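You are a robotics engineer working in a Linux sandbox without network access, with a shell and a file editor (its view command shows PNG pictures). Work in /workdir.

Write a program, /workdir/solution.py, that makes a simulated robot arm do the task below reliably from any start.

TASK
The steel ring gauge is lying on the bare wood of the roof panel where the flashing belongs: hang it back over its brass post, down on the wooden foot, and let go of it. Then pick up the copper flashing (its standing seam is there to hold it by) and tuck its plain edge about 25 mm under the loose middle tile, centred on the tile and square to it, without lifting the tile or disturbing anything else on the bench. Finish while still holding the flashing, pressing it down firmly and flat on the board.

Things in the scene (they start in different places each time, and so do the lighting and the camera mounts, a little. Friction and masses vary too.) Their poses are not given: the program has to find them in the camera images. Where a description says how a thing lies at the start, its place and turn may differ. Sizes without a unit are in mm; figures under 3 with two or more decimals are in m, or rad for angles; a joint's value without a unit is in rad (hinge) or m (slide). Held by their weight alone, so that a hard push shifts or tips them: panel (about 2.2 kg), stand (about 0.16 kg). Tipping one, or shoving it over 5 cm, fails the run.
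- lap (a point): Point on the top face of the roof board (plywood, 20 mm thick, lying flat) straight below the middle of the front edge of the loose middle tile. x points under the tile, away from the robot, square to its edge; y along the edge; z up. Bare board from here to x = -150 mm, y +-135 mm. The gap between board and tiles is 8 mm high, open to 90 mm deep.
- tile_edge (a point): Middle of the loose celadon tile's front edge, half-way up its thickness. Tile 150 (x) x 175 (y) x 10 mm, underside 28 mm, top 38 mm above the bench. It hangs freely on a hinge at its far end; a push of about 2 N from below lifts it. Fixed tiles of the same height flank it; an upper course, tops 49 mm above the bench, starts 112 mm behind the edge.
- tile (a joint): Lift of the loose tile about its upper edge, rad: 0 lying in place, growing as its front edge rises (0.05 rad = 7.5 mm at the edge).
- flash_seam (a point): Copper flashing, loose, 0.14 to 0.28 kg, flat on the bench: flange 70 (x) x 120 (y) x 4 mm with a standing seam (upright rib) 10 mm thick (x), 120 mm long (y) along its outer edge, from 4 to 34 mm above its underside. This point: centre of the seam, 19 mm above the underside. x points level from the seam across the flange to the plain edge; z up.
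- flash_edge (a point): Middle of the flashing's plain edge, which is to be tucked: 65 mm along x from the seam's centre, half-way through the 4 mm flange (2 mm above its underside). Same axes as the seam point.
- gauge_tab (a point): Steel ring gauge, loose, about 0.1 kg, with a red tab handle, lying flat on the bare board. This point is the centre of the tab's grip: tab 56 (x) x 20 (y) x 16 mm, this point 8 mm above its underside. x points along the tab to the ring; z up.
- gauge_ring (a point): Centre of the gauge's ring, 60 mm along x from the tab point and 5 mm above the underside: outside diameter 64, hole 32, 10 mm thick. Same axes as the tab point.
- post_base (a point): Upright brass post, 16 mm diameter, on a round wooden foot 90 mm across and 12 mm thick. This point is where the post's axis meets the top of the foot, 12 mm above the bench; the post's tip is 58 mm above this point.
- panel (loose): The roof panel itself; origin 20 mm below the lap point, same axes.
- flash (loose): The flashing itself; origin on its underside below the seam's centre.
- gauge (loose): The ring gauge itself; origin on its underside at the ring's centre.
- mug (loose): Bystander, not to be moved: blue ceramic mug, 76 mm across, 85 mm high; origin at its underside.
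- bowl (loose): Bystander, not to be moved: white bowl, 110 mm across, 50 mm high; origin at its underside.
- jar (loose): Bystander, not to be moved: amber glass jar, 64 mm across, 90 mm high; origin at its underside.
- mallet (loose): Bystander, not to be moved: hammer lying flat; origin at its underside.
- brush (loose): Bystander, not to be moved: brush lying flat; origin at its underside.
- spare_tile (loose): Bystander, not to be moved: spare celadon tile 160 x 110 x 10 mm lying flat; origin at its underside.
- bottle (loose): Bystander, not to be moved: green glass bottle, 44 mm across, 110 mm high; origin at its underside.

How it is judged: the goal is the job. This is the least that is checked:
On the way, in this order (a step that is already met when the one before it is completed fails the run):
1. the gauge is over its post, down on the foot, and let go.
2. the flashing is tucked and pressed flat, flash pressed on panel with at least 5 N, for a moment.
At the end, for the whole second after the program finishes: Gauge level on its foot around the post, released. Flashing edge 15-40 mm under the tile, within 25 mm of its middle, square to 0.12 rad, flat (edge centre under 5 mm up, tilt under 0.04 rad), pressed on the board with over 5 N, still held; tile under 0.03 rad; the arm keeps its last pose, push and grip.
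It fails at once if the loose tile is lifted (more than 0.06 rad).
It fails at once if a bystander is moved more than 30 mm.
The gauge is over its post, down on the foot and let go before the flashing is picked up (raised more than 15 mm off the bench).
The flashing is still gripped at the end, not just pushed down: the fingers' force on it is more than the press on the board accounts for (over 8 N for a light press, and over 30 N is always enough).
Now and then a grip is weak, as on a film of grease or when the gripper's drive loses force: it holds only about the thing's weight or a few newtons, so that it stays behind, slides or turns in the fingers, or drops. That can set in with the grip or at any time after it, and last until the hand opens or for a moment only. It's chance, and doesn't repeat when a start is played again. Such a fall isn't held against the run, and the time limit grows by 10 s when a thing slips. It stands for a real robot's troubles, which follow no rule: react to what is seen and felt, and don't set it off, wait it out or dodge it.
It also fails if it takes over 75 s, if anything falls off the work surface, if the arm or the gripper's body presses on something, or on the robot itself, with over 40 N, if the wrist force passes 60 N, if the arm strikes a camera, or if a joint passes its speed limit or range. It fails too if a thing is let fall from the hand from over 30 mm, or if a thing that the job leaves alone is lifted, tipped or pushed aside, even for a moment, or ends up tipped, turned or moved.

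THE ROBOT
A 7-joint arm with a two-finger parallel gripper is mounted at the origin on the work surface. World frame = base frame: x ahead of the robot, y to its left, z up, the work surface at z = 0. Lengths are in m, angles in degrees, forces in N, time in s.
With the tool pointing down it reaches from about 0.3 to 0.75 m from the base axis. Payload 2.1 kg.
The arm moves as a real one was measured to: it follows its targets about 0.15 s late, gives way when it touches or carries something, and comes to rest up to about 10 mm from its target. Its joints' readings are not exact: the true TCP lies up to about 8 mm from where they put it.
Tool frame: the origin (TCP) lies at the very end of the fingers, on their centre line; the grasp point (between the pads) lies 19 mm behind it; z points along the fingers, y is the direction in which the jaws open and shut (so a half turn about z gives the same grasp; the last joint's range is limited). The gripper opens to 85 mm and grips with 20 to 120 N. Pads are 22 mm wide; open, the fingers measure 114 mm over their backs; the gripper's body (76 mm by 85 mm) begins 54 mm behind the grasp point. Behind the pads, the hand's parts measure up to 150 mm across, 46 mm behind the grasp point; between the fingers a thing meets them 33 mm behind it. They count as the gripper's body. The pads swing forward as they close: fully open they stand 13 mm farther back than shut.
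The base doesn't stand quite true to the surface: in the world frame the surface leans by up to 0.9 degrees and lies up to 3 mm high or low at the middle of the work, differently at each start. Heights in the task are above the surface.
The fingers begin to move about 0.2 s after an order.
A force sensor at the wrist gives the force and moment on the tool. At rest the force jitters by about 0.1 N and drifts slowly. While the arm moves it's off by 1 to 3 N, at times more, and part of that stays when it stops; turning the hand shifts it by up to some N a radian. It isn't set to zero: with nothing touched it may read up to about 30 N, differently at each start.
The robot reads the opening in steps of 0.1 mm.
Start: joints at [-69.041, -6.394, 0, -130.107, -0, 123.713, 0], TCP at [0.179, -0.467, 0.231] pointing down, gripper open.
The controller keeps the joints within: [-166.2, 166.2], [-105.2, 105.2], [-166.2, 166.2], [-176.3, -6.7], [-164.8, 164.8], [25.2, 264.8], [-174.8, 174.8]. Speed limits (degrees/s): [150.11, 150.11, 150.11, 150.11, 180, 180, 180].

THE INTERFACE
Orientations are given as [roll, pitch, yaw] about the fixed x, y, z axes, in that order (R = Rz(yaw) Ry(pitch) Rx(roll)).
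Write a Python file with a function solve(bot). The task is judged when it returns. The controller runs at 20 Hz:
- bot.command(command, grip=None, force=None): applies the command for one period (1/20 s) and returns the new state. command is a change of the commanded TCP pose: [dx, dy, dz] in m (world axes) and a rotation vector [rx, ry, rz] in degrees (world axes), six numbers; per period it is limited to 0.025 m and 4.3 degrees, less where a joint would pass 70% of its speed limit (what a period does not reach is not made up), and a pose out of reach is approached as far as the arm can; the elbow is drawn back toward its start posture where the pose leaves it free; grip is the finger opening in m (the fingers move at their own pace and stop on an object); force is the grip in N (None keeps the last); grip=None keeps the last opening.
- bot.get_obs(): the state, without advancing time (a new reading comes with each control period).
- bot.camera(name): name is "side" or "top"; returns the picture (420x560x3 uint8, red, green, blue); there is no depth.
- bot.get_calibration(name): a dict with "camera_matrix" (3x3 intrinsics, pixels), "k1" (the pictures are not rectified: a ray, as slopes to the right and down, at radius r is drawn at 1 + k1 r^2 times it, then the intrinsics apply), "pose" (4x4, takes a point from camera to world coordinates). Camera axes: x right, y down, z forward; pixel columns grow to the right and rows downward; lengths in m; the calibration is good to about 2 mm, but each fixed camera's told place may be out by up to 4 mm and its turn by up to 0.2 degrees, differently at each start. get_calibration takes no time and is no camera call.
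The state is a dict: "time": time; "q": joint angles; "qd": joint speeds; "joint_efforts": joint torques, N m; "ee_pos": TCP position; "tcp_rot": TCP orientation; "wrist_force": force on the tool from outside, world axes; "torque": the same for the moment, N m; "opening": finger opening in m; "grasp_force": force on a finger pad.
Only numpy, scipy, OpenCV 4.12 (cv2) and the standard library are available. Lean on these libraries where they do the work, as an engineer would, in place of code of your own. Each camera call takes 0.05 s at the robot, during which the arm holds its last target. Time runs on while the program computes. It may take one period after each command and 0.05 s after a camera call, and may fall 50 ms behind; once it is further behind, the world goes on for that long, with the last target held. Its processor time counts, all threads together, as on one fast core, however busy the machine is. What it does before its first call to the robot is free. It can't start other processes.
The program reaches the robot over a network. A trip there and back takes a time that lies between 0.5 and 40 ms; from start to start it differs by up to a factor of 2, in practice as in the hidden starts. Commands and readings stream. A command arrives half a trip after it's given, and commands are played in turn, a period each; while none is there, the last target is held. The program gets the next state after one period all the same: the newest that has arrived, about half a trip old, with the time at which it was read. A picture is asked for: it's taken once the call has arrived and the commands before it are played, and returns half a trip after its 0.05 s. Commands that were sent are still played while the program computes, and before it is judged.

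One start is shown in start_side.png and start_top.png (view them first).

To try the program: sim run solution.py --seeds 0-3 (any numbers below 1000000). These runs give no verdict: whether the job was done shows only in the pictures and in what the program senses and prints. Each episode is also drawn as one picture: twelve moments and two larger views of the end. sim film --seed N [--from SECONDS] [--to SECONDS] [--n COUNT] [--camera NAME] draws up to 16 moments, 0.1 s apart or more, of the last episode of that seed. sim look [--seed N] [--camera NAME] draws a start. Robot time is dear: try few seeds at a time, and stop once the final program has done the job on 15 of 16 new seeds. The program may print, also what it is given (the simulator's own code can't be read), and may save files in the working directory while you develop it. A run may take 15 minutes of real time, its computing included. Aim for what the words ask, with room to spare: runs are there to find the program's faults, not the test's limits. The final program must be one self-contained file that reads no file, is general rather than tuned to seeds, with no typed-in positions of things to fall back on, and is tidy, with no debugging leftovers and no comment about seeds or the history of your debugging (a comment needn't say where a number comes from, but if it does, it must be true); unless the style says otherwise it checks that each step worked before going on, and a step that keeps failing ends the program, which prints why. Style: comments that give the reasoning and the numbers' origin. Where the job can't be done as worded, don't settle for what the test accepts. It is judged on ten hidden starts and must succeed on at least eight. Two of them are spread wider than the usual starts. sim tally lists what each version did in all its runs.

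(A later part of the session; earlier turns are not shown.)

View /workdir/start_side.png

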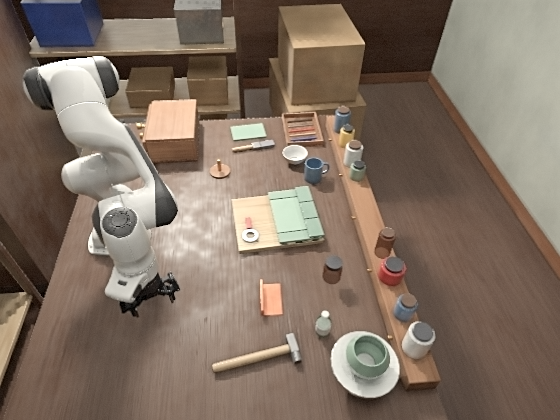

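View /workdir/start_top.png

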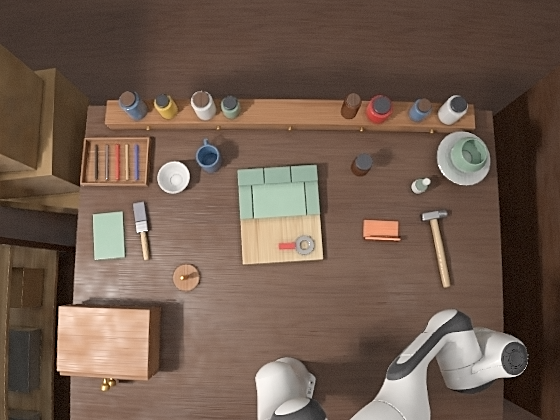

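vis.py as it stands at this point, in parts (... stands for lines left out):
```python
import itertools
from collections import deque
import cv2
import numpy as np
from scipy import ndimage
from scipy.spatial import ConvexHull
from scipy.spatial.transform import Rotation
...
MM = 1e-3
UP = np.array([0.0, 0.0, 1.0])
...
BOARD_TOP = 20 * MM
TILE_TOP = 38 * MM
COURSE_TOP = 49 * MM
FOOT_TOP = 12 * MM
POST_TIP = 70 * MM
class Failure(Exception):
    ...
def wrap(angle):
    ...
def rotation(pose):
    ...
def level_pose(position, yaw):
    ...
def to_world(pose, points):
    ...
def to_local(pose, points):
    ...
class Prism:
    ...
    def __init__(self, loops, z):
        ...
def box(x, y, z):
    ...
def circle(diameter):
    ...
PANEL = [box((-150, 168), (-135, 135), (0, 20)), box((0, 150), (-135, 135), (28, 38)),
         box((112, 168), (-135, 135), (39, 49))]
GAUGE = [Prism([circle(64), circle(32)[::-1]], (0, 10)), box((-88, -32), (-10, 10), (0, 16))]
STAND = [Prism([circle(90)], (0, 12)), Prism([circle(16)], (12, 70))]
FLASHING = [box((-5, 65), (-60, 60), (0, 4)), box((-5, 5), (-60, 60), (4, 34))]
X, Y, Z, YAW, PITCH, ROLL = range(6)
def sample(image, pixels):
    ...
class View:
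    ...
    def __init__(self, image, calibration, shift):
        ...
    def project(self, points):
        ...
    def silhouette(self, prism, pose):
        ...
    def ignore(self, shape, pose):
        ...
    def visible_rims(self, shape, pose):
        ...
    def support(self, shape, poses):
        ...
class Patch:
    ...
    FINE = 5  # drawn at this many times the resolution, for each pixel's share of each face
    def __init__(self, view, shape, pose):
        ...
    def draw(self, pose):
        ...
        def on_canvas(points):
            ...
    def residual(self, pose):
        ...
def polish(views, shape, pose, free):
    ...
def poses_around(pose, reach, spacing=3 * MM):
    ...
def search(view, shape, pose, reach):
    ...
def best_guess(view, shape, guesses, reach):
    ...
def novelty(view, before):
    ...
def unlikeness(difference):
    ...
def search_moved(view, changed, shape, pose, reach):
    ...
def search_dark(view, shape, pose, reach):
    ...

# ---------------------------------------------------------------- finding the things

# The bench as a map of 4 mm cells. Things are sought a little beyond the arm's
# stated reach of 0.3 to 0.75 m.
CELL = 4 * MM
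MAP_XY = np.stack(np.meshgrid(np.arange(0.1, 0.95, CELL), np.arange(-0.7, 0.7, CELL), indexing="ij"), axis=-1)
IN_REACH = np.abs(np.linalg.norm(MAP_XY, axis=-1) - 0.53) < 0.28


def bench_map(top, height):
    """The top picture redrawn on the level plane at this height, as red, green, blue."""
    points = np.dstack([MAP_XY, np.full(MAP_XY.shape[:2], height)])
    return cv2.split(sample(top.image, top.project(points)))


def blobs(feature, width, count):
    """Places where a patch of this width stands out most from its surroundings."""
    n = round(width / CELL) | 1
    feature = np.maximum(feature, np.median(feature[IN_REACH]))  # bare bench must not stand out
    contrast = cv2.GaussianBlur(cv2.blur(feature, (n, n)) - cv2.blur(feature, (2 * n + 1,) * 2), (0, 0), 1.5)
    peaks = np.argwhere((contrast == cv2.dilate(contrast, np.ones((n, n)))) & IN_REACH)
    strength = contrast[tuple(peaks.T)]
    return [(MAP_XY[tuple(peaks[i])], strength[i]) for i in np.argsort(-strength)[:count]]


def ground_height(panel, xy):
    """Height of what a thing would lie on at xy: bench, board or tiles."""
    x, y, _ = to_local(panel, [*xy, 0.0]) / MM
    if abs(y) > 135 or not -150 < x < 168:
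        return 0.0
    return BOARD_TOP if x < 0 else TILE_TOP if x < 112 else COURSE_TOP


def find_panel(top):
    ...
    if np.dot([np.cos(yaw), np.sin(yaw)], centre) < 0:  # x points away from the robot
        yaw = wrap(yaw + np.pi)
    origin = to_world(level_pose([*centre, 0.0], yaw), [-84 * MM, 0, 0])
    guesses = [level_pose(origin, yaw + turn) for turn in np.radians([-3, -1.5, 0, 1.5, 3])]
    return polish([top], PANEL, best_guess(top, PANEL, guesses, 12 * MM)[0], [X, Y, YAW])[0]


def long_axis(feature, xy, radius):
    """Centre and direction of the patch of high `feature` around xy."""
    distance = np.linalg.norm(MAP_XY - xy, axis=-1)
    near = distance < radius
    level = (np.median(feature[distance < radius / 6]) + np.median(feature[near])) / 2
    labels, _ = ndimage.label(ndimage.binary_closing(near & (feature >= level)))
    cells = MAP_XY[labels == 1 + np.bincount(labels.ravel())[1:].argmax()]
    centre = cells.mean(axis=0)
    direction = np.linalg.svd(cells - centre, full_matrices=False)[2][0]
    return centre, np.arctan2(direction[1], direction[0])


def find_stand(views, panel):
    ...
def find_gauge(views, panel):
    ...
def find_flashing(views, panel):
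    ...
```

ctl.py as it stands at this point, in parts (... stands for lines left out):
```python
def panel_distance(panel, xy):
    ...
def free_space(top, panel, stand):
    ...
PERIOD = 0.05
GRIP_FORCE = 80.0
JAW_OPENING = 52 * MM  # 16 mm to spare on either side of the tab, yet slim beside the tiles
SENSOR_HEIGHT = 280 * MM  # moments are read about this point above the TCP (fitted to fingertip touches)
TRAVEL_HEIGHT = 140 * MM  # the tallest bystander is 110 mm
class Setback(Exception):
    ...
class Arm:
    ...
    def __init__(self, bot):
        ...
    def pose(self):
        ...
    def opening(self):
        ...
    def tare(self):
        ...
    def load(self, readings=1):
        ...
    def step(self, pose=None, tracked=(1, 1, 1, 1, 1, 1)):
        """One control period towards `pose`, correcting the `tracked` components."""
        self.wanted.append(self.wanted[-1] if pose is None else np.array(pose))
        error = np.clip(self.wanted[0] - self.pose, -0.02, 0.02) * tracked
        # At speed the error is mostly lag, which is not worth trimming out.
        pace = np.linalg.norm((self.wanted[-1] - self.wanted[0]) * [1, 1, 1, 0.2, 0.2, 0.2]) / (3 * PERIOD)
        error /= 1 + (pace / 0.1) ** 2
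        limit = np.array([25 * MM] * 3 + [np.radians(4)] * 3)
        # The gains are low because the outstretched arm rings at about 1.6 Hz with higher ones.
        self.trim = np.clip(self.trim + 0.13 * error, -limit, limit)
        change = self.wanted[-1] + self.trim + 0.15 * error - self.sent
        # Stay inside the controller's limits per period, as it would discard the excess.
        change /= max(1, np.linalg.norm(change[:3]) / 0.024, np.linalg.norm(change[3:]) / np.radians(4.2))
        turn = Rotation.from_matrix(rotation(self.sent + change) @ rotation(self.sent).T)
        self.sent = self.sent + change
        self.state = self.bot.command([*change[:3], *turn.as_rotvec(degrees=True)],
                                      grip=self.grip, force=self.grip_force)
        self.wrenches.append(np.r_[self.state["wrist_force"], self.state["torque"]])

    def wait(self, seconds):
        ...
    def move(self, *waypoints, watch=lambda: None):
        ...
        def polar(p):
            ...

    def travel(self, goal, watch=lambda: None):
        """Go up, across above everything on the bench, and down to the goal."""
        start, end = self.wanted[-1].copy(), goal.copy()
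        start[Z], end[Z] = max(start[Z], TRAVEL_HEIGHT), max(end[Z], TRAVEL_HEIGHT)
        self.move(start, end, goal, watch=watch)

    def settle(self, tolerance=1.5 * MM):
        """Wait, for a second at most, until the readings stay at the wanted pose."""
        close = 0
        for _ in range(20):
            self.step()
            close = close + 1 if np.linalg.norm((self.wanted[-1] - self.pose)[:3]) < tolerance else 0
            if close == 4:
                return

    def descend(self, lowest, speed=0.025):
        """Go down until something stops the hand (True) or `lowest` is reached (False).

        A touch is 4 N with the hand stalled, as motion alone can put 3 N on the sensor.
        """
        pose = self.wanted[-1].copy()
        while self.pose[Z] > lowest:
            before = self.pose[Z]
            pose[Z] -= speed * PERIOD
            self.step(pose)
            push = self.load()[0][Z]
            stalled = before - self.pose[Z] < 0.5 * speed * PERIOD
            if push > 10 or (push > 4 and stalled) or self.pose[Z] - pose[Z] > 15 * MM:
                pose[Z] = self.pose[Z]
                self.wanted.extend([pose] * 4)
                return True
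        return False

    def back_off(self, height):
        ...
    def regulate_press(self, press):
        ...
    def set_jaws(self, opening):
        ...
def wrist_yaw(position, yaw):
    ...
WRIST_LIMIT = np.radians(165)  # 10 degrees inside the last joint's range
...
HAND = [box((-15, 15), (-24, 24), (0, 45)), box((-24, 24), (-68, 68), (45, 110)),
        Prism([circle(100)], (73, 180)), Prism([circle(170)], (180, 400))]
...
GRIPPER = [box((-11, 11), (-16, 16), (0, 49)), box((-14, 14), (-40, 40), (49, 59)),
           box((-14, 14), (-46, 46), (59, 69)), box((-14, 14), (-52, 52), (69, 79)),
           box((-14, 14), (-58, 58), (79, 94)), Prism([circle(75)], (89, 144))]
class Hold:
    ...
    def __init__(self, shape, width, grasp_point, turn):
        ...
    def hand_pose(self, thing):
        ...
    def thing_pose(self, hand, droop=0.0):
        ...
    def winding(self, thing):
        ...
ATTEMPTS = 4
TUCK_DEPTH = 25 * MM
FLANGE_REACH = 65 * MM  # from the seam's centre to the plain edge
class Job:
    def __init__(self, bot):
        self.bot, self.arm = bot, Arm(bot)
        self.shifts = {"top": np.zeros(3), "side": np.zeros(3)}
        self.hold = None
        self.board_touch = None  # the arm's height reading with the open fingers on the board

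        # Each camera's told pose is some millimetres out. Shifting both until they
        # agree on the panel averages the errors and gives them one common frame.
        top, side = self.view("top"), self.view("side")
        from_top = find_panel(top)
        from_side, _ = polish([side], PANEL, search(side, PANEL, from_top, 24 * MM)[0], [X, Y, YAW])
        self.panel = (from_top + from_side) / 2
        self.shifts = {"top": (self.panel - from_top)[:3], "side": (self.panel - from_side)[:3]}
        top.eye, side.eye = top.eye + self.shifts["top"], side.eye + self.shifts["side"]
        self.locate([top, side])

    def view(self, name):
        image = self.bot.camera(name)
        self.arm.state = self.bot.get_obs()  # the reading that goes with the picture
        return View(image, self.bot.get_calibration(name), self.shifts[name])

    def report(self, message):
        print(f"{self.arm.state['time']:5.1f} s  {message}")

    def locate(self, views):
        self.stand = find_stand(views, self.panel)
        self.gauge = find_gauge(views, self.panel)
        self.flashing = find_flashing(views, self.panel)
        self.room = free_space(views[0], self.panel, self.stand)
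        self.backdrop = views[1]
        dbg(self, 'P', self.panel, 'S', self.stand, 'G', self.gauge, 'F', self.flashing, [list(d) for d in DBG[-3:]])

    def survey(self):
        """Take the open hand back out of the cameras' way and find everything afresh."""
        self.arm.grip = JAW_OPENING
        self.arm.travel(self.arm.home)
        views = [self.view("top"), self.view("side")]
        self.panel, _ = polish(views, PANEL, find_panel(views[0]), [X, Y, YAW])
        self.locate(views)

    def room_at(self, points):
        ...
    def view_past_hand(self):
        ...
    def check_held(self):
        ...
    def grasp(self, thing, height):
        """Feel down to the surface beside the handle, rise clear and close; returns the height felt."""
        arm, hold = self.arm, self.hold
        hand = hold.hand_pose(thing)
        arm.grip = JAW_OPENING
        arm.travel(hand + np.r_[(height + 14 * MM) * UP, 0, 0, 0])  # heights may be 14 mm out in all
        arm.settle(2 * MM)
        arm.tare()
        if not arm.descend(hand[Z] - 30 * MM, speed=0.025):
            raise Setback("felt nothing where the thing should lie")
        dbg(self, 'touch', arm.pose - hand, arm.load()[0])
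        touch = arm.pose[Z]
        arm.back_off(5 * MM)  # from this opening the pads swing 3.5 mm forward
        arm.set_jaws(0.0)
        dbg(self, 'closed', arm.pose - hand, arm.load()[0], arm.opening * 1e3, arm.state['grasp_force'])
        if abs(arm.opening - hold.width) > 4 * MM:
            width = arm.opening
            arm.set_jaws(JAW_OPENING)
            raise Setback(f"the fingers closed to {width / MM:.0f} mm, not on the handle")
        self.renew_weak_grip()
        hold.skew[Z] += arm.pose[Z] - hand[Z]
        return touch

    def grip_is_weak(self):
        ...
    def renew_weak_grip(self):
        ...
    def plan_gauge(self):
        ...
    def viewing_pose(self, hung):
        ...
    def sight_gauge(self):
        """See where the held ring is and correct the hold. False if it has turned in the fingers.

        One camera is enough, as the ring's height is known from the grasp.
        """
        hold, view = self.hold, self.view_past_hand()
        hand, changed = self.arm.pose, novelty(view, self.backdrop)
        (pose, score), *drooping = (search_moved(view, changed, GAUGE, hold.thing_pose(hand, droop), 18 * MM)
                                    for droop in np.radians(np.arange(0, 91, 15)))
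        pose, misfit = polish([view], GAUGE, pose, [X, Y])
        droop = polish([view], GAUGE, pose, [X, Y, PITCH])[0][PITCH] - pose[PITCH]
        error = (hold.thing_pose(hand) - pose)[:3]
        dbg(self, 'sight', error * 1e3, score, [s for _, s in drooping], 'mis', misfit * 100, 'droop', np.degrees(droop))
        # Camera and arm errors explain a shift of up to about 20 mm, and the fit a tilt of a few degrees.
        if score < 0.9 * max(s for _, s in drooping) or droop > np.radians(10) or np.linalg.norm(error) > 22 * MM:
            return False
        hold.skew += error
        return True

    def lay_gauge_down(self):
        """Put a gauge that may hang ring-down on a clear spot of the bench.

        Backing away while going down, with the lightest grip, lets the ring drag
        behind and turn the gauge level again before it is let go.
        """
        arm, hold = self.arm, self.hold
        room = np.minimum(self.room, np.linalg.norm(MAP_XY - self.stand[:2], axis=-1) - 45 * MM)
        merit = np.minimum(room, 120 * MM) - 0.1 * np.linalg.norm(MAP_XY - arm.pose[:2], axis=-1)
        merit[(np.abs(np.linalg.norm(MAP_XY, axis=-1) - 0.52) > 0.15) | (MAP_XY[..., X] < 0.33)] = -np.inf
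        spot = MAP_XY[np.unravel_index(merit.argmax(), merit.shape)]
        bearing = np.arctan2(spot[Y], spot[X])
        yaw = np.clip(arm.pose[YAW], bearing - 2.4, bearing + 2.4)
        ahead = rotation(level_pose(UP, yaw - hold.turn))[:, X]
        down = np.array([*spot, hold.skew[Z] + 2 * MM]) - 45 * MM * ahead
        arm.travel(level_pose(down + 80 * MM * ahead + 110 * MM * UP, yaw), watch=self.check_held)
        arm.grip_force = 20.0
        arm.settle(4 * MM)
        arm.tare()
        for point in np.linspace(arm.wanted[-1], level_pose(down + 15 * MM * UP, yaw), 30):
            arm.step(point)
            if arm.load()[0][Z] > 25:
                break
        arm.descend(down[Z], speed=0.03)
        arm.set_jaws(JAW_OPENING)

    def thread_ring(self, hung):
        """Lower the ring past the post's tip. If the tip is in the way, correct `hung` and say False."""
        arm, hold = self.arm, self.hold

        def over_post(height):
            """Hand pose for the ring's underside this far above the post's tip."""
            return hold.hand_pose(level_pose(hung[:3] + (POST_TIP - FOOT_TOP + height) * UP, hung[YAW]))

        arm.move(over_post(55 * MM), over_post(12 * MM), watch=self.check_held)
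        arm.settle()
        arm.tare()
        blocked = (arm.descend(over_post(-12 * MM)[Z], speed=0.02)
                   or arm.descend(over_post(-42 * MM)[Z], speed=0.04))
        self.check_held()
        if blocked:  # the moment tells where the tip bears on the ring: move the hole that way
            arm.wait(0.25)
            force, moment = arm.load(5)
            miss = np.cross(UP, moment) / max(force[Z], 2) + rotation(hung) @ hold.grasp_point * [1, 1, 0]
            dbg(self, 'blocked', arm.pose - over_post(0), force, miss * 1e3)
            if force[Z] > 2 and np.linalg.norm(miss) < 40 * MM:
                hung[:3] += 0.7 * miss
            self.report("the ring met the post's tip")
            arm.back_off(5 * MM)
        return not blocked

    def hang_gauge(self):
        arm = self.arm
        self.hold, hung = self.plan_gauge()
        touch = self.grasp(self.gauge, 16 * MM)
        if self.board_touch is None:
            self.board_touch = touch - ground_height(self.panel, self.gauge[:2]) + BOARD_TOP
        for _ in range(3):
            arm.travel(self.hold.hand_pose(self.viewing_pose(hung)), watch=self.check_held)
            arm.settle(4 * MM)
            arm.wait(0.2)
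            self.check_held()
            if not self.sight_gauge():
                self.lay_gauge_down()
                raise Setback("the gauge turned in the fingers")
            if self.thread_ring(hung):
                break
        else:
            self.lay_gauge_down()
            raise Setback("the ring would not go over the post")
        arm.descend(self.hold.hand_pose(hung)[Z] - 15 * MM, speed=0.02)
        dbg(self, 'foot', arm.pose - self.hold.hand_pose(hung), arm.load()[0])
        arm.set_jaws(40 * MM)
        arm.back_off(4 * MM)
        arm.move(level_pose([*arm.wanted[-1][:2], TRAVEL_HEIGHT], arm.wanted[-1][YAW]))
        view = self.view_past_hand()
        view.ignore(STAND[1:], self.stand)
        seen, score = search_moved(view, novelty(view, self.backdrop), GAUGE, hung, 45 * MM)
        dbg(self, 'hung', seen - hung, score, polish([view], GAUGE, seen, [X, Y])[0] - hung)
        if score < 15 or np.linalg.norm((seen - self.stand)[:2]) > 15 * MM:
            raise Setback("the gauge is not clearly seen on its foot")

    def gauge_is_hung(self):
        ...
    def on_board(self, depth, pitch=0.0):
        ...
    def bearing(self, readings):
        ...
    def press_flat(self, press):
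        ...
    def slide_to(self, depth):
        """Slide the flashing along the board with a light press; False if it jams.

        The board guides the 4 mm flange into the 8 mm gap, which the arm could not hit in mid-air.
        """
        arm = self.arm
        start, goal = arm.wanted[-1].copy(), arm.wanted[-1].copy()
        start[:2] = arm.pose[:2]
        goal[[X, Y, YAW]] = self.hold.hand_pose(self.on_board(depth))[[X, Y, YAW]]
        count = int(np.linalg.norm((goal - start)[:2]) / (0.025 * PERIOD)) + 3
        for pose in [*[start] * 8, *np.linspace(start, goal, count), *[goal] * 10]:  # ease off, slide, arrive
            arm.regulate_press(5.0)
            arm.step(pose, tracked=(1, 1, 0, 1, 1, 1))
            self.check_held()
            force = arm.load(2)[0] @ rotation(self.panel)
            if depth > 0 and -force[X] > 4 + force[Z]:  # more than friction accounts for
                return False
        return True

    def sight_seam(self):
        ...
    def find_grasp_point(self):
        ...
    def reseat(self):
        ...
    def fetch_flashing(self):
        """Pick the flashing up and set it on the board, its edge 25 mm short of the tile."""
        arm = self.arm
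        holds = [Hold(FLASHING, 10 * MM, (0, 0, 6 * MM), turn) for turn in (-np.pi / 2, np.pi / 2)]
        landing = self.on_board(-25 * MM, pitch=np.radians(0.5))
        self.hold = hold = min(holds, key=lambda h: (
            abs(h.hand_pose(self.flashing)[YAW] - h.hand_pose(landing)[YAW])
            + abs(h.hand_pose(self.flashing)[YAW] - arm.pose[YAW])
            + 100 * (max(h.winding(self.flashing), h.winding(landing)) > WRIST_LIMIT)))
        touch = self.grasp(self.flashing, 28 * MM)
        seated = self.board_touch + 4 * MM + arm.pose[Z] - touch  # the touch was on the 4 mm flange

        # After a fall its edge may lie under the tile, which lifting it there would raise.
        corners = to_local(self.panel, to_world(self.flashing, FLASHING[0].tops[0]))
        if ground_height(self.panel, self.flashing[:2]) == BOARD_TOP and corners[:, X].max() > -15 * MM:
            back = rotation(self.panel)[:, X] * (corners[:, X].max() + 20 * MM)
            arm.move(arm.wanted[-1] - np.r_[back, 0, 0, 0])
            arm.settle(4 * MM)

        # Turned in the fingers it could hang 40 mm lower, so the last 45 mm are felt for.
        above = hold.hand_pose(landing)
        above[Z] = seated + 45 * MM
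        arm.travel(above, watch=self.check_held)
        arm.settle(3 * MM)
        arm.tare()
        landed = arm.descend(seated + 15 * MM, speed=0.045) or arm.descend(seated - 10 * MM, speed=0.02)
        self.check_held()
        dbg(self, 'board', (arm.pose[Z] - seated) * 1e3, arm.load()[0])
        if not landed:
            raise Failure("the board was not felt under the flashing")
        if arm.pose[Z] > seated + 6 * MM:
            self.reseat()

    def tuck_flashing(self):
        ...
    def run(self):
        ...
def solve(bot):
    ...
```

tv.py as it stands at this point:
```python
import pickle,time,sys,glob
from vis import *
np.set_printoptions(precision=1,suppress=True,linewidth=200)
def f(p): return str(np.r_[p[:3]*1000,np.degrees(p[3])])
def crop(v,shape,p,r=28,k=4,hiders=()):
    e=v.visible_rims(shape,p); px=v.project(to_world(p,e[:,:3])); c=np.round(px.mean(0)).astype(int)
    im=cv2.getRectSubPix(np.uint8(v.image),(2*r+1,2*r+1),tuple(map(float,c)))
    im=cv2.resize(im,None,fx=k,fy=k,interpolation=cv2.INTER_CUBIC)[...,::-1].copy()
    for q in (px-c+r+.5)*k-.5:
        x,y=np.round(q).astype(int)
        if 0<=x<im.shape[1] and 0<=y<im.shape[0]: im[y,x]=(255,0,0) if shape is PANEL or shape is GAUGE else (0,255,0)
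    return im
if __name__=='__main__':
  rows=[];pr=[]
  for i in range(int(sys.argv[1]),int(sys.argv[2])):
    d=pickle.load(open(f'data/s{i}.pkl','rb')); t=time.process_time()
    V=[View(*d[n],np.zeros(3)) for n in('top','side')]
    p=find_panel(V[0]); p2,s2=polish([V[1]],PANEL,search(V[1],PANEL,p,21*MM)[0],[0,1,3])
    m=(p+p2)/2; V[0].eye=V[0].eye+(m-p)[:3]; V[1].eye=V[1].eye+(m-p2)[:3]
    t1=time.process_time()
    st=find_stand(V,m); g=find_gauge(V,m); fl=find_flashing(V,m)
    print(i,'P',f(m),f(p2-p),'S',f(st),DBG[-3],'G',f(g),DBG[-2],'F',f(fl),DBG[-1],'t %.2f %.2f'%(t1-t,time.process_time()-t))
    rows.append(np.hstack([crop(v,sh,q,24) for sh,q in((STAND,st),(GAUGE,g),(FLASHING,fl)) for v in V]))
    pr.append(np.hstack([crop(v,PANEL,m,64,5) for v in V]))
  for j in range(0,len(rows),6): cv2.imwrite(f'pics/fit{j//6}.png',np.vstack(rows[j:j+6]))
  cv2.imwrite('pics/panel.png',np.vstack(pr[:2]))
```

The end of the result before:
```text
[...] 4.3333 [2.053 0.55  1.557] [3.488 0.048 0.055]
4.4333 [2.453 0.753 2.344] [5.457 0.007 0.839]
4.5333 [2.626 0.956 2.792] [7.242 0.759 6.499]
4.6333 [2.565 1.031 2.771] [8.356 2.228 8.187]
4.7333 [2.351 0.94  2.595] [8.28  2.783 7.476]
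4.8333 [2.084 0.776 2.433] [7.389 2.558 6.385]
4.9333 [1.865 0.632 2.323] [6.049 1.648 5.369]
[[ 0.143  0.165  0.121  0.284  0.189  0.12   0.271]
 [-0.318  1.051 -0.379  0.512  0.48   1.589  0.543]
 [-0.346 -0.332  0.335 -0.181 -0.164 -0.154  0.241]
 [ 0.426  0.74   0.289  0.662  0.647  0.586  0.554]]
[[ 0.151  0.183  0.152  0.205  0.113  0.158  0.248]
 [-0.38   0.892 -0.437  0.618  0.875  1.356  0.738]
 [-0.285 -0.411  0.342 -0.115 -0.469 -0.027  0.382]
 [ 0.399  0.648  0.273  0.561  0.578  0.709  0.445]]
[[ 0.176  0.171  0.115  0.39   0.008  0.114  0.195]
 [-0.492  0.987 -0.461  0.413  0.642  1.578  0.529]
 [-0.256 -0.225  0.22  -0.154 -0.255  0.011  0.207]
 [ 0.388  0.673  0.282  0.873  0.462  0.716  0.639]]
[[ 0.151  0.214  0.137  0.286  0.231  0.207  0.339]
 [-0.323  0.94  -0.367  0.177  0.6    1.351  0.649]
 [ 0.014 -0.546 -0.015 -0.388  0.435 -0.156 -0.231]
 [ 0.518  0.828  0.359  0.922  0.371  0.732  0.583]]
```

```bash
cd /workdir; python3 - <<'E'
def cut(a,b,new):
    global s
    i=s.index(a); j=s.index(b,i); s=s[:i]+new+s[j:]
def rep(a,b):
    global s
    assert a in s,a
    s=s.replace(a,b)
s=open('vis.py').read()
cut("def blobs(","def ground_height",'''def peaks(score, count, allowed):
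    """Map indices of the highest local maxima, at least 20 mm apart."""
    cells = np.argwhere((score == cv2.dilate(score, np.ones((11, 11)))) & allowed)
    return [tuple(cell) for cell in cells[np.argsort(-score[tuple(cells.T)])[:count]]]


def outline_matches(top, prism, yaws, allowed, count):
    """The (xy, yaw) on the whole bench at which the top picture best shows this prism's rim."""
    red = cv2.GaussianBlur(bench_map(top, prism.height)[0], (0, 0), 0.9)
    gy, gx = (cv2.Scharr(red, -1, *d, scale=1 / 32) for d in ((1, 0), (0, 1)))
    margin, edges = 24, []
    for angle in np.radians(np.arange(0, 180, 10, dtype=np.float32)):  # scored as in View.support
        c, s = np.cos(angle), np.sin(angle)
        response = np.maximum(np.abs(gx * s - gy * c) - np.abs(gx * c + gy * s), 0)
        edges.append(np.pad(response / (response + 6), margin))
    scores = np.zeros((len(yaws), *red.shape), np.float32)
    for score, yaw in zip(scores, yaws):
        turn = rotation(level_pose(UP, yaw))
        cells = np.int32(np.round((prism.rim[:, :3] - prism.rim[:, :3].mean(axis=0)) @ turn.T / CELL)) + margin
        angles = np.degrees(np.arctan2(prism.rim[:, 4], prism.rim[:, 3]) + yaw)
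        for (i, j, _), angle in zip(cells, angles):
            score += edges[round(angle / 10) % 18][i:i + red.shape[0], j:j + red.shape[1]]
    return [(MAP_XY[i, j], yaws[scores[:, i, j].argmax()]) for i, j in peaks(scores.max(axis=0), count, allowed)]


def warm_cells(top):
    """Where the map is reddish, as copper and the foot are but tiles and crockery are not."""
    red, green, _ = bench_map(top, FOOT_TOP)
    return IN_REACH & (cv2.blur(red - green, (9, 9)) > 12)


''')
cut("def long_axis","DBG=[]",'''def joint_support(views, shape, pose):
    return np.mean([search(view, shape, pose, 6 * MM)[1] for view in views])


def find_stand(views, panel):
    """The foot has the bench's hue, only lighter, so its round outline has to pick it out."""
    poses = [search(views[0], STAND, level_pose([*xy, 0.0], 0.0), 6 * MM)[0]
             for xy, _ in outline_matches(views[0], STAND[0], [0.0], warm_cells(views[0]), 5)
             if not ground_height(panel, xy)]
    support = [joint_support(views, STAND, pose) for pose in poses]
    DBG.append(np.sort(support)[-2:]*100)
    if max(support, default=0) < MIN_SUPPORT:
        raise Failure("the stand is not in sight")
    return polish(views, STAND, poses[np.argmax(support)], [X, Y, Z])[0]


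def find_gauge(views, panel, allowed):
    """The red tab gives the place; the rims tell on which side of it the ring is."""
    red, green, blue = bench_map(views[0], BOARD_TOP + 12 * MM)
    redness = cv2.GaussianBlur(red - green - 1.5 * np.abs(green - blue), (0, 0), 1.5)  # low for wood and copper
    cells = peaks(redness, 4, allowed)
    found = []
    for cell in cells:
        if cell != cells[0] and redness[cell] < 0.6 * redness[cells[0]]:
            break
        near = np.linalg.norm(MAP_XY - MAP_XY[cell], axis=-1) < 55 * MM
        tab = MAP_XY[near & (redness >= (redness[cell] + np.percentile(redness[near], 80)) / 2)].mean(axis=0)
        tab = np.array([*tab, ground_height(panel, tab)])
        guesses = [level_pose(to_world(level_pose(tab, yaw), [60 * MM, 0, 0]), yaw)
                   for yaw in np.radians(np.arange(-180, 180, 6))]
        found.append(best_guess(views[0], GAUGE, guesses, 6 * MM))
    pose, support = max(found, key=lambda match: match[1])
    if support < MIN_SUPPORT:
        raise Failure("the gauge is not in sight")
    pose, misfit = polish(views, GAUGE, pose, [X, Y, Z, YAW])
    DBG.append(np.array([support,misfit])*100)
    return pose


def find_flashing(views, panel):
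    """The flange's outline gives place and line; the drawings tell on which side the seam stands."""
    def with_seam(xy, yaw):
        middles = [level_pose([*xy, ground_height(panel, xy)], wrap(yaw + turn)) for turn in np.radians([-3, 0, 3])]
        guesses = [level_pose(to_world(middle, [-30 * MM, 0, 0]), middle[YAW]) for middle in middles]
        return best_guess(views[0], FLASHING, guesses, 12 * MM)[0]

    matches = outline_matches(views[0], FLASHING[0], np.radians(np.arange(0, 180, 5)), warm_cells(views[0]), 6)
    pairs = [[with_seam(xy, yaw), with_seam(xy, yaw + np.pi)] for xy, yaw in matches]
    support = np.array([[joint_support(views, FLASHING, pose) for pose in pair] for pair in pairs])
    if support.max(initial=0) < MIN_SUPPORT:
        raise Failure("the flashing is not in sight")
    best = support.max(axis=1).argmax()
    poses, misfits = zip(*(polish(views, FLASHING, pose, [X, Y, Z, YAW]) for pose in pairs[best]))
    DBG.append(np.r_[support[best],misfits,np.sort(support.max(1))[-2]]*100)
    return poses[np.argmin(misfits / support[best])]
''')
rep('''- 0.53) < 0.28
''','''- 0.53) < 0.28
MIN_SUPPORT = 0.18  # things in plain view score 0.3 to 0.7
''')
open('vis.py','w').write(s)

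s=open('ctl.py').read()
rep("self.locate([top, side])","self.locate([top, side], panel_distance(self.panel, MAP_XY) == 0)")
rep("def locate(self, views):","def locate(self, views, gauge_area):")
rep("find_gauge(views, self.panel)","find_gauge(views, self.panel, gauge_area)")
rep("        self.locate(views)\n","        self.locate(views, IN_REACH)\n")
cut("        limit = np.array([25","        # Stay inside",'''        # About the base the outstretched arm rings at 1.6 Hz unless the gains are halved.
        swing = np.cross(UP, self.pose[:3]) / np.hypot(*self.pose[:2])
        error[:3] -= 0.5 * swing * (swing @ error[:3])
        limit = np.array([28 * MM] * 3 + [np.radians(5)] * 3)
        self.trim = np.clip(self.trim + 0.17 * error, -limit, limit)
        change = self.wanted[-1] + self.trim + 0.35 * error - self.sent
''')
cut("    def settle(","    def descend(",'''    def approach(self, goal, watch=lambda: None):
        """Travel to the goal, gliding down the last 28 mm, and tare: ready to `descend`.

        The trim converges during the glide. Stopping instead would let joints
        reverse, and crossing their friction again makes the hand swerve by up to 8 mm.
        """
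        above = goal + np.r_[28 * MM * UP, 0, 0, 0]
        self.travel(above, watch)
        for pose in np.linspace(above, goal, 23)[1:]:
            self.step(pose)
            watch()
        self.tare()

''')
rep("def descend(self, lowest, speed=0.025)","def descend(self, lowest, speed=0.018)")
cut("        arm.travel(hand + np.r_[(height","            raise Setback(\"felt",'''        arm.approach(hand + np.r_[(height + 12 * MM) * UP, 0, 0, 0])  # heights may be 12 mm out
        if not (arm.descend(hand[Z] + 10 * MM, speed=0.03) or arm.descend(hand[Z] - 30 * MM)):
''')
rep('''        arm.move(over_post(55 * MM), over_post(12 * MM), watch=self.check_held)
        arm.settle()
        arm.tare()
''','''        arm.approach(over_post(12 * MM), watch=self.check_held)
''')
rep("            arm.settle(4 * MM)\n            arm.wait(0.2)\n","            arm.wait(0.5)\n")
rep('''        arm.travel(above, watch=self.check_held)
        arm.settle(3 * MM)
        arm.tare()
''','''        arm.approach(above, watch=self.check_held)
''')
rep('''            arm.move(arm.wanted[-1] - np.r_[back, 0, 0, 0])
            arm.settle(4 * MM)
''','''            for pose in np.linspace(arm.wanted[-1], arm.wanted[-1] - np.r_[back, 0, 0, 0], 30):
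                arm.regulate_press(3.0)
                arm.step(pose, tracked=(1, 1, 0, 1, 1, 1))
''')
rep("        arm.settle(4 * MM)\n        arm.tare()","        arm.wait(0.3)\n        arm.tare()")
rep('''        count = int(np.linalg.norm((goal - start)[:2]) / (0.025 * PERIOD)) + 3
        for pose in [*[start] * 8, *np.linspace(start, goal, count), *[goal] * 10]:  # ease off, slide, arrive
''','''        count = int(np.linalg.norm((goal - start)[:2]) / (0.022 * PERIOD)) + 6
        progress = np.sin(np.linspace(0, np.pi / 2, count))  # slowing down, or friction's trim overshoots
        for share in np.pad(progress, (8, 6), mode="edge"):  # time to ease the press, and to arrive
            pose = start + share * (goal - start)
''')
rep("seated + 6 * MM","seated + 9 * MM")
rep("score < 0.9 * max","score < 0.85 * max")
open('ctl.py','w').write(s)
t=open('tv.py').read().replace("find_gauge(V,m)","find_gauge(V,m,IN_REACH)");open('tv.py','w').write(t)
E
grep -n settle ctl.py; OPENBLAS_NUM_THREADS=1 python3 tv.py 0 36 | cut -d' ' -f1- | sed 's/P .* S/S/'
cat > t7.py <<'E'
# perception under synthetic glare / haze / dimming
import pickle
exec(open('vis.py').read()+open('ctl.py').read())
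np.set_printoptions(precision=1,suppress=True,linewidth=200)
rng=np.random.default_rng(0)
def run(d,ims):
    V=[View(im,d[n][1],np.zeros(3)) for im,n in zip(ims,('top','side'))]
    p=find_panel(V[0]); p2,_=polish([V[1]],PANEL,search(V[1],PANEL,p,24*MM)[0],[0,1,3])
    m=(p+p2)/2; V[0].eye=V[0].eye+(m-p)[:3]; V[1].eye=V[1].eye+(m-p2)[:3]
    return V,np.array([m,find_stand(V,m),find_gauge(V,m,panel_distance(m,MAP_XY)==0),find_flashing(V,m)])
bad=0
for i in range(36):
    d=pickle.load(open(f'data/s{i}.pkl','rb')); I=[d[n][0] for n in('top','side')]; V,r=run(d,I)
    for k in range(4):
        J=[]
        for im,v in zip(I,V):
            c=v.project(r[k,:3]); y,x=np.mgrid[:420,:560]; w=np.exp(-((x-c[0])**2+(y-c[1])**2)/2/60**2)[...,None]
            im=im*rng.uniform(.7,1.1)*rng.uniform(.95,1.05,3)
            im=im*(1-.5*w)+.5*w*170 if i%2 else im+70*w
            J.append(np.clip(im+rng.normal(0,2,im.shape),0,255))
        try: e=run(d,J)[1]-r
        except Exception as x: print(i,k,repr(x)); bad+=1; continue
        e=np.c_[e[:,:3]*1e3,np.degrees(wrap(e[:,3]))]
        if abs(e).max()>6: print(i,k,e.ravel()); bad+=1
print(bad,'of 144')
E
OPENBLAS_NUM_THREADS=1 python3 t7.py
```

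```text
553:        """Let the flashing settle on the board and take hold of it afresh, where it lies."""
0 S [513.7 330.2   4.1   0. ] [30.7 55.9] G [539.  164.5  21.3 110.2] [36.8 12.9] F [ 518.6 -333.5   -3.1  -93.3] [39.8 55.4 27.  14.7 40.7] t 0.10 0.41
1 S [574.6 343.9   0.2   0. ] [25.6 59.3] G [498.9 -10.2  21.1  66.8] [35.1 18.1] F [ 547.2 -312.9    0.7   10.1] [55.1 43.6 13.2 18.1 42.4] t 0.11 0.40
2 S [ 510.4 -242.    -3.2    0. ] [29.  62.4] G [523.8  44.1  24.5 -60.9] [40.4 34.1] F [593.4 304.2   1.7 116.2] [59.2 42.5 18.8 55.  41.4] t 0.09 0.38
3 S [558.9 323.8  -0.4   0. ] [30.4 47.1] G [454.1  69.9  16.5  66.1] [36.7 17.3] F [ 499.  -201.4   -0.7 -103.1] [39.9 59.3 35.7 21.4 51.9] t 0.09 0.37
4 S [ 531.5 -423.3   -1.5    0. ] [26.9 55. ] G [524.4 -32.9  18.4  95.2] [37.1 13.3] F [556.1 453.5   0.9 -77.9] [41.  53.  45.3 32.2 43.9] t 0.08 0.37
5 S [ 392.8 -250.3   -1.7    0. ] [32.6 61.4] G [479.6 175.1  21.4 105.1] [39.1 20.5] F [508.2 372.3   4.8 -16.3] [45.  50.8 24.6 21.8 44. ] t 0.08 0.37
6 S [538.6 282.7   1.    0. ] [25.6 60.4] G [483.4  65.5  22.6 -92. ] [34.2 17.7] F [ 453.3 -181.3    1.3 -109.6] [42.1 57.3 26.9 23.8 41.9] t 0.09 0.37
7 S [ 536.1 -421.1   -5.7    0. ] [26.3 57.2] G [486.2 -24.4  21.7 -63.6] [34.9 13. ] F [569.3 314.8   2.2 121.3] [56.9 37.1 14.8 42.8 41.5] t 0.07 0.35
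8 S [442.1 398.7  -0.7   0. ] [32.  63.7] G [495.5 150.9  20.9  90.7] [49.5 14. ] F [ 442.4 -403.2    1.6  -36.8] [41.9 56.8 27.1 13.8 39.8] t 0.07 0.34
9 S [345.9 278.4   1.5   0. ] [26.8 58.5] G [ 479.  -123.8   20.2   10.4] [35.3 15.4] F [ 388.6 -426.4    0.8   61.2] [53.1 36.1 13.7 26.  51.3] t 0.07 0.36
10 S [448.7 405.9   7.9   0. ] [28.4 54.3] G [ 469.6 -168.1   21.4  -50.2] [36.  12.9] F [ 608.9 -335.5   -3.3 -136. ] [39.  58.6 28.7 17.6 41.3] t 0.10 0.38
11 S [626.6 283.7   1.    0. ] [32.8 43.1] G [424.9 138.3  18.4  90.2] [41.9 15.8] F [ 430.9 -377.2   -0.3  -17.1] [43.9 52.7 23.3 13.7 39.9] t 0.08 0.35
12 S [578.2 374.4  -1.9   0. ] [29.1 62.2] G [464.7  61.8  20.9  85.9] [38.2 21.3] F [ 549.5 -313.7    1.2   47.8] [51.9 43.7 15.7 46.4 44.3] t 0.09 0.38
13 S [ 551.  -408.5   -3.2    0. ] [26.7 60.2] G [ 462.7 -118.8   19.3    4.1] [36.8 15.6] F [571.2 257.9  -1.4  61.9] [57.6 35.1 17.  50.  48.8] t 0.06 0.35
14 S [360.5 323.1  -3.9   0. ] [32.3 60.5] G [452.1  94.2  16.7  92.7] [36.1 16.9] F [ 596.3 -390.1    3.   120.9] [53.3 36.6 13.3 47.1 51.2] t 0.10 0.39
15 S [ 519.1 -338.7   -3.     0. ] [25.  66.1] G [484.2 -30.4  20.3  48.4] [44.9 13.8] F [365.2 334.4   3.9  12.4] [46.9 36.6 17.  28.1 43.8] t 0.09 0.36
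16 S [ 420.1 -321.5    0.2    0. ] [23.3 63.5] G [442.1 -56.9  18.3  80.8] [37.5 13.8] F [419.1 347.   -5.3 -50.1] [34.2 50.7 20.  15.5 45.3] t 0.08 0.36
17 S [428.6 284.9   2.9   0. ] [29.1 51.1] G [ 511.3   44.8   25.  -107.8] [34.3 17.3] F [ 520.5 -260.    -4.1 -127.7] [34.2 50.5 35.7 20.3 33.9] t 0.10 0.37
18 S [531.3 378.9   4.5   0. ] [29.6 62.6] G [ 429.4  103.4   25.3 -132.4] [35.8 26.9] F [ 420.4 -350.2   -5.9  -36.3] [38.8 49.7 31.5 17.2 41.4] t 0.08 0.37
19 S [ 376.2 -342.6   -7.1    0. ] [32.6 59.4] G [519.   -1.6  23.4 -41.9] [32.3 20.8] F [438.2 363.3   2.4 -36.6] [40.5 58.7 45.  31.9 44.3] t 0.07 0.36
20 S [ 366.6 -252.5    0.8    0. ] [36.5 58. ] G [ 424.3   77.7   17.5 -107.2] [35.  16.4] F [505.3 338.9  -7.3  61.4] [56.9 38.5 14.3 44.1 49.5] t 0.09 0.36
21 S [ 423.3 -426.5    4.5    0. ] [30.  65.2] G [443.9  95.1  19.9 129. ] [37.5 17.9] F [ 479.5  403.6   -3.7 -171.3] [49.9 64.1 36.9 14.4 41.9] t 0.08 0.37
22 S [445.6 385.1   0.    0. ] [32.3 59.7] G [ 522.9 -121.1   19.2   -3.4] [37.7 16.3] F [ 522.9 -408.8    1.  -143.6] [38.7 49.7 18.3 15.  43.1] t 0.08 0.34
23 S [564.9 331.   -3.4   0. ] [24.2 57.7] G [498.2 -72.   22.2  -2.7] [36.3 13.7] F [ 410.7 -420.9   -0.4  -33.3] [44.8 60.3 37.7 24.5 44.4] t 0.07 0.36
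24 S [452.3 288.9   0.2   0. ] [26.5 65. ] G [461.1  14.1  19.7 -86.7] [38.2 14.2] F [ 452.3 -493.3   -5.8   61.9] [51.8 37.1 11.8 15.5 51.6] t 0.09 0.37
25 S [ 391.6 -364.6   -0.1    0. ] [32.5 61.4] G [ 484.8  -36.1   20.6 -123.2] [33.9 18.4] F [493.  246.    1.1  78.4] [46.2 29.  12.5 24.6 43. ] t 0.07 0.35
26 S [536.6 264.3  -0.7   0. ] [33.5 56.6] G [485.1 -84.8  20.9 -37. ] [34.2 16.9] F [ 595.1 -304.2   -0.8  -96.3] [43.7 56.5 31.1 22.4 38.6] t 0.08 0.37
27 S [497.2 319.5   3.    0. ] [23.  50.1] G [ 535.7 -152.    19.6  -76.5] [42.4 14.3] F [ 505.8 -408.9   -2.5  171.7] [56.  41.8 12.7 22.2 40. ] t 0.10 0.37
28 S [ 465.  -395.1   -0.8    0. ] [31.2 53.9] G [469.5 -76.9  19.4 -50.9] [37.5 14.3] F [432.9 287.1  -0.2 -87.9] [44.  57.5 29.8 20.9 39.9] t 0.07 0.34
29 S [537.9 342.   -5.4   0. ] [32.6 58.1] G [473.  -11.2  18.8  39.5] [37.8 15.5] F [ 450.2 -274.     2.4   -3.4] [53.1 49.1 14.  16.7 41.1] t 0.10 0.38
30 S [586.9 270.6  -3.4   0. ] [24.4 63.3] G [ 439.7 -158.9   18.8  -74.1] [40.7 18.2] F [ 538.3 -427.2   -1.2  163.7] [59.2 44.6 21.5 28.7 43.6] t 0.07 0.37
31 S [518.9 396.4  -0.2   0. ] [25.  69.2] G [506.9   2.2  18.3 110.5] [36.9 20.1] F [ 496.4 -294.4   -1.3 -141.8] [41.5 61.7 43.8 23.1 43. ] t 0.09 0.38
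32 S [ 569.9 -247.4   -2.2    0. ] [34.5 61.7] G [502.9 -85.2  18.5 -44.4] [37.8 16.9] F [446.8 482.9   0.  -67.3] [50.  64.2 57.5 29.9 41. ] t 0.08 0.35
33 S [ 434.2 -422.1    1.4    0. ] [31.5 56. ] G [499.  -85.6  26.  -72.8] [33.1 11.7] F [387.5 416.6  -2.7 -52.9] [44.9 60.4 54.1 30.6 49.4] t 0.06 0.38
34 S [ 521.7 -257.2   -1.     0. ] [22.5 61.6] G [455.6 -36.5  20.4 134.3] [35.3 11. ] F [447.7 233.4   0.2 113.3] [52.5 35.2 14.3 36.4 45.9] t 0.07 0.36
35 S [543.3 380.4  -0.4   0. ] [30.8 67.6] G [ 422.6  -79.    21.3 -118. ] [32.6 18.8] F [ 527.2 -247.4   -1.6 -122.7] [40.  57.9 34.5 18.9 48.3] t 0.07 0.33
1 2 [  53.4   14.9    0.    -0.2    0.6    1.8   -2.5    0.   348.9 -185.9  -25.  -166.8    0.7    0.9   -3.1   -0. ]
1 3 [  -0.2   -0.4    0.    -0.2   -0.2   -0.4    0.5    0.    -0.2   -0.1   -0.    -0.1 -321.6  844.3   -0.4  169.9]
3 3 [  -0.1   -0.2    0.    -0.2    0.3    0.7   -1.     0.     0.1    0.6   -1.3   -0.1  -23.1  648.8    0.3 -152.9]
4 3 [ -0.1   0.3   0.    0.1   0.   -0.    0.1   0.    0.1  -0.2   0.2  -0.1 -97.1  39.8  -9.2 164.9]
5 0 [-0.   0.2  0.  -0.1  0.2 -1.2 -6.5  0.  -0.  -0.6  0.  -0.6  0.1  0.7 -1.3 -0.1]
5 1 [-0.1  0.2  0.  -0.2  0.2 -1.2 -6.5  0.   0.1  0.2 -0.7 -0.1  0.2  0.7 -1.2  0.2]
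5 2 [  0.1   0.1   0.    0.   -0.1   0.3   1.6   0.    0.2  -1.3   1.2  -0.4 -69.2 180.3  -8.7 -71.8]
5 3 [   0.    -0.1    0.     0.1    0.2   -1.4   -5.3    0.     0.    -1.     1.3   -0.2  -91.5 -327.7   14.1    8.8]
9 0 [  0.1  -0.1   0.   -0.   -0.1   0.3  -0.5   0.    0.1   0.4  -0.8  -0.5  45.1 917.5   3.7  33.4]
9 2 [ -0.1  -0.3   0.    0.   -0.1   0.   -0.4   0.    0.2   0.3  -0.9  -1.2  45.5 917.7   3.6  33.2]
9 3 [  0.1  -0.1   0.    0.   -0.2   0.3  -0.4   0.    0.3  -0.4   0.4  -0.9  45.5 917.5   3.5  33.3]
11 3 [ -0.2  -0.    0.    0.1  -0.2  -0.2   0.2   0.   -0.1   0.4  -0.5   0.  -95.9 387.6  19.3   1.3]
15 3 [  -0.     0.2    0.     0.1   -0.2   -0.     0.5    0.     0.    -0.5    0.7   -0.5    7.2 -399.5   16.2  -27.7]
17 3 [  0.2  -0.2   0.   -0.1  -0.1   0.3  -0.5   0.   -0.1  -0.2   0.2   1.1 -89.8 815.6  -7.6  42.3]
18 1 [ 0.   0.4  0.  -0.  -0.1 -0.   0.1  0.   4.1  7.3 -2.6 -0.8  0.2  0.  -0.1  0. ]
18 3 [-0.2 -0.3  0.  -0.  -0.1 -0.2  0.1  0.   4.5  6.9 -2.3 -0.5 -0.1 -0.1  0.2 -0. ]
19 0 Failure('the gauge is not in sight')
20 3 [-0.4  0.3  0.   0.1  0.1  0.   0.7  0.  -2.1 -8.8  9.   0.7 -0.3  0.3 -1.1  0.1]
22 2 [  0.4   0.    0.    0.1   0.1   0.   -0.2   0.    1.3 -12.2   2.8  -8.3  -0.2   0.8  -0.8   0.3]
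24 0 [-74.6 444.1   0.  100.9  12.4  -3.1  -8.6   0.  107.6 497.2 -36.1 -28.  -12.  961.8  25.8  40.2]
24 1 [ -0.    0.2   0.    0.   -0.1  -0.2   0.3   0.   -0.2  -0.1   0.4  -0.3  -6.1 974.8  11.   40.6]
24 2 [  0.1  -0.1   0.    0.    0.   -0.4   0.3   0.    0.2  -0.4   0.7   0.7  -7.4 974.8  10.8  41. ]
24 3 [ -0.1  -0.1   0.   -0.1  -0.1  -0.   -0.    0.    0.   -0.2   0.3   0.3  -7.9 974.3  11.5  40.6]
25 2 [ -0.4   0.    0.    0.   -0.1   0.1   0.8   0.   -0.4  -0.1   0.3   0.3 -35.5 226.5   8.2  11.1]
25 3 [  -0.1   -0.1    0.    -0.     0.2    0.2    0.8    0.    -0.2    0.2   -0.5   -0.4 -267.3  286.     2.8  101.4]
29 3 [ -0.1  -0.2   0.   -0.    0.1   0.4  -0.5   0.    0.1   0.4  -0.8  -0.6  46.6 736.8  -2.   83.3]
33 2 Failure('the gauge is not in sight')
35 3 [  0.2  -0.1   0.   -0.   -0.   -0.1   0.2   0.   -0.2  -0.2   0.1  -0.3 -70.5 752.9  -4.8  50.9]
28 of 144
```

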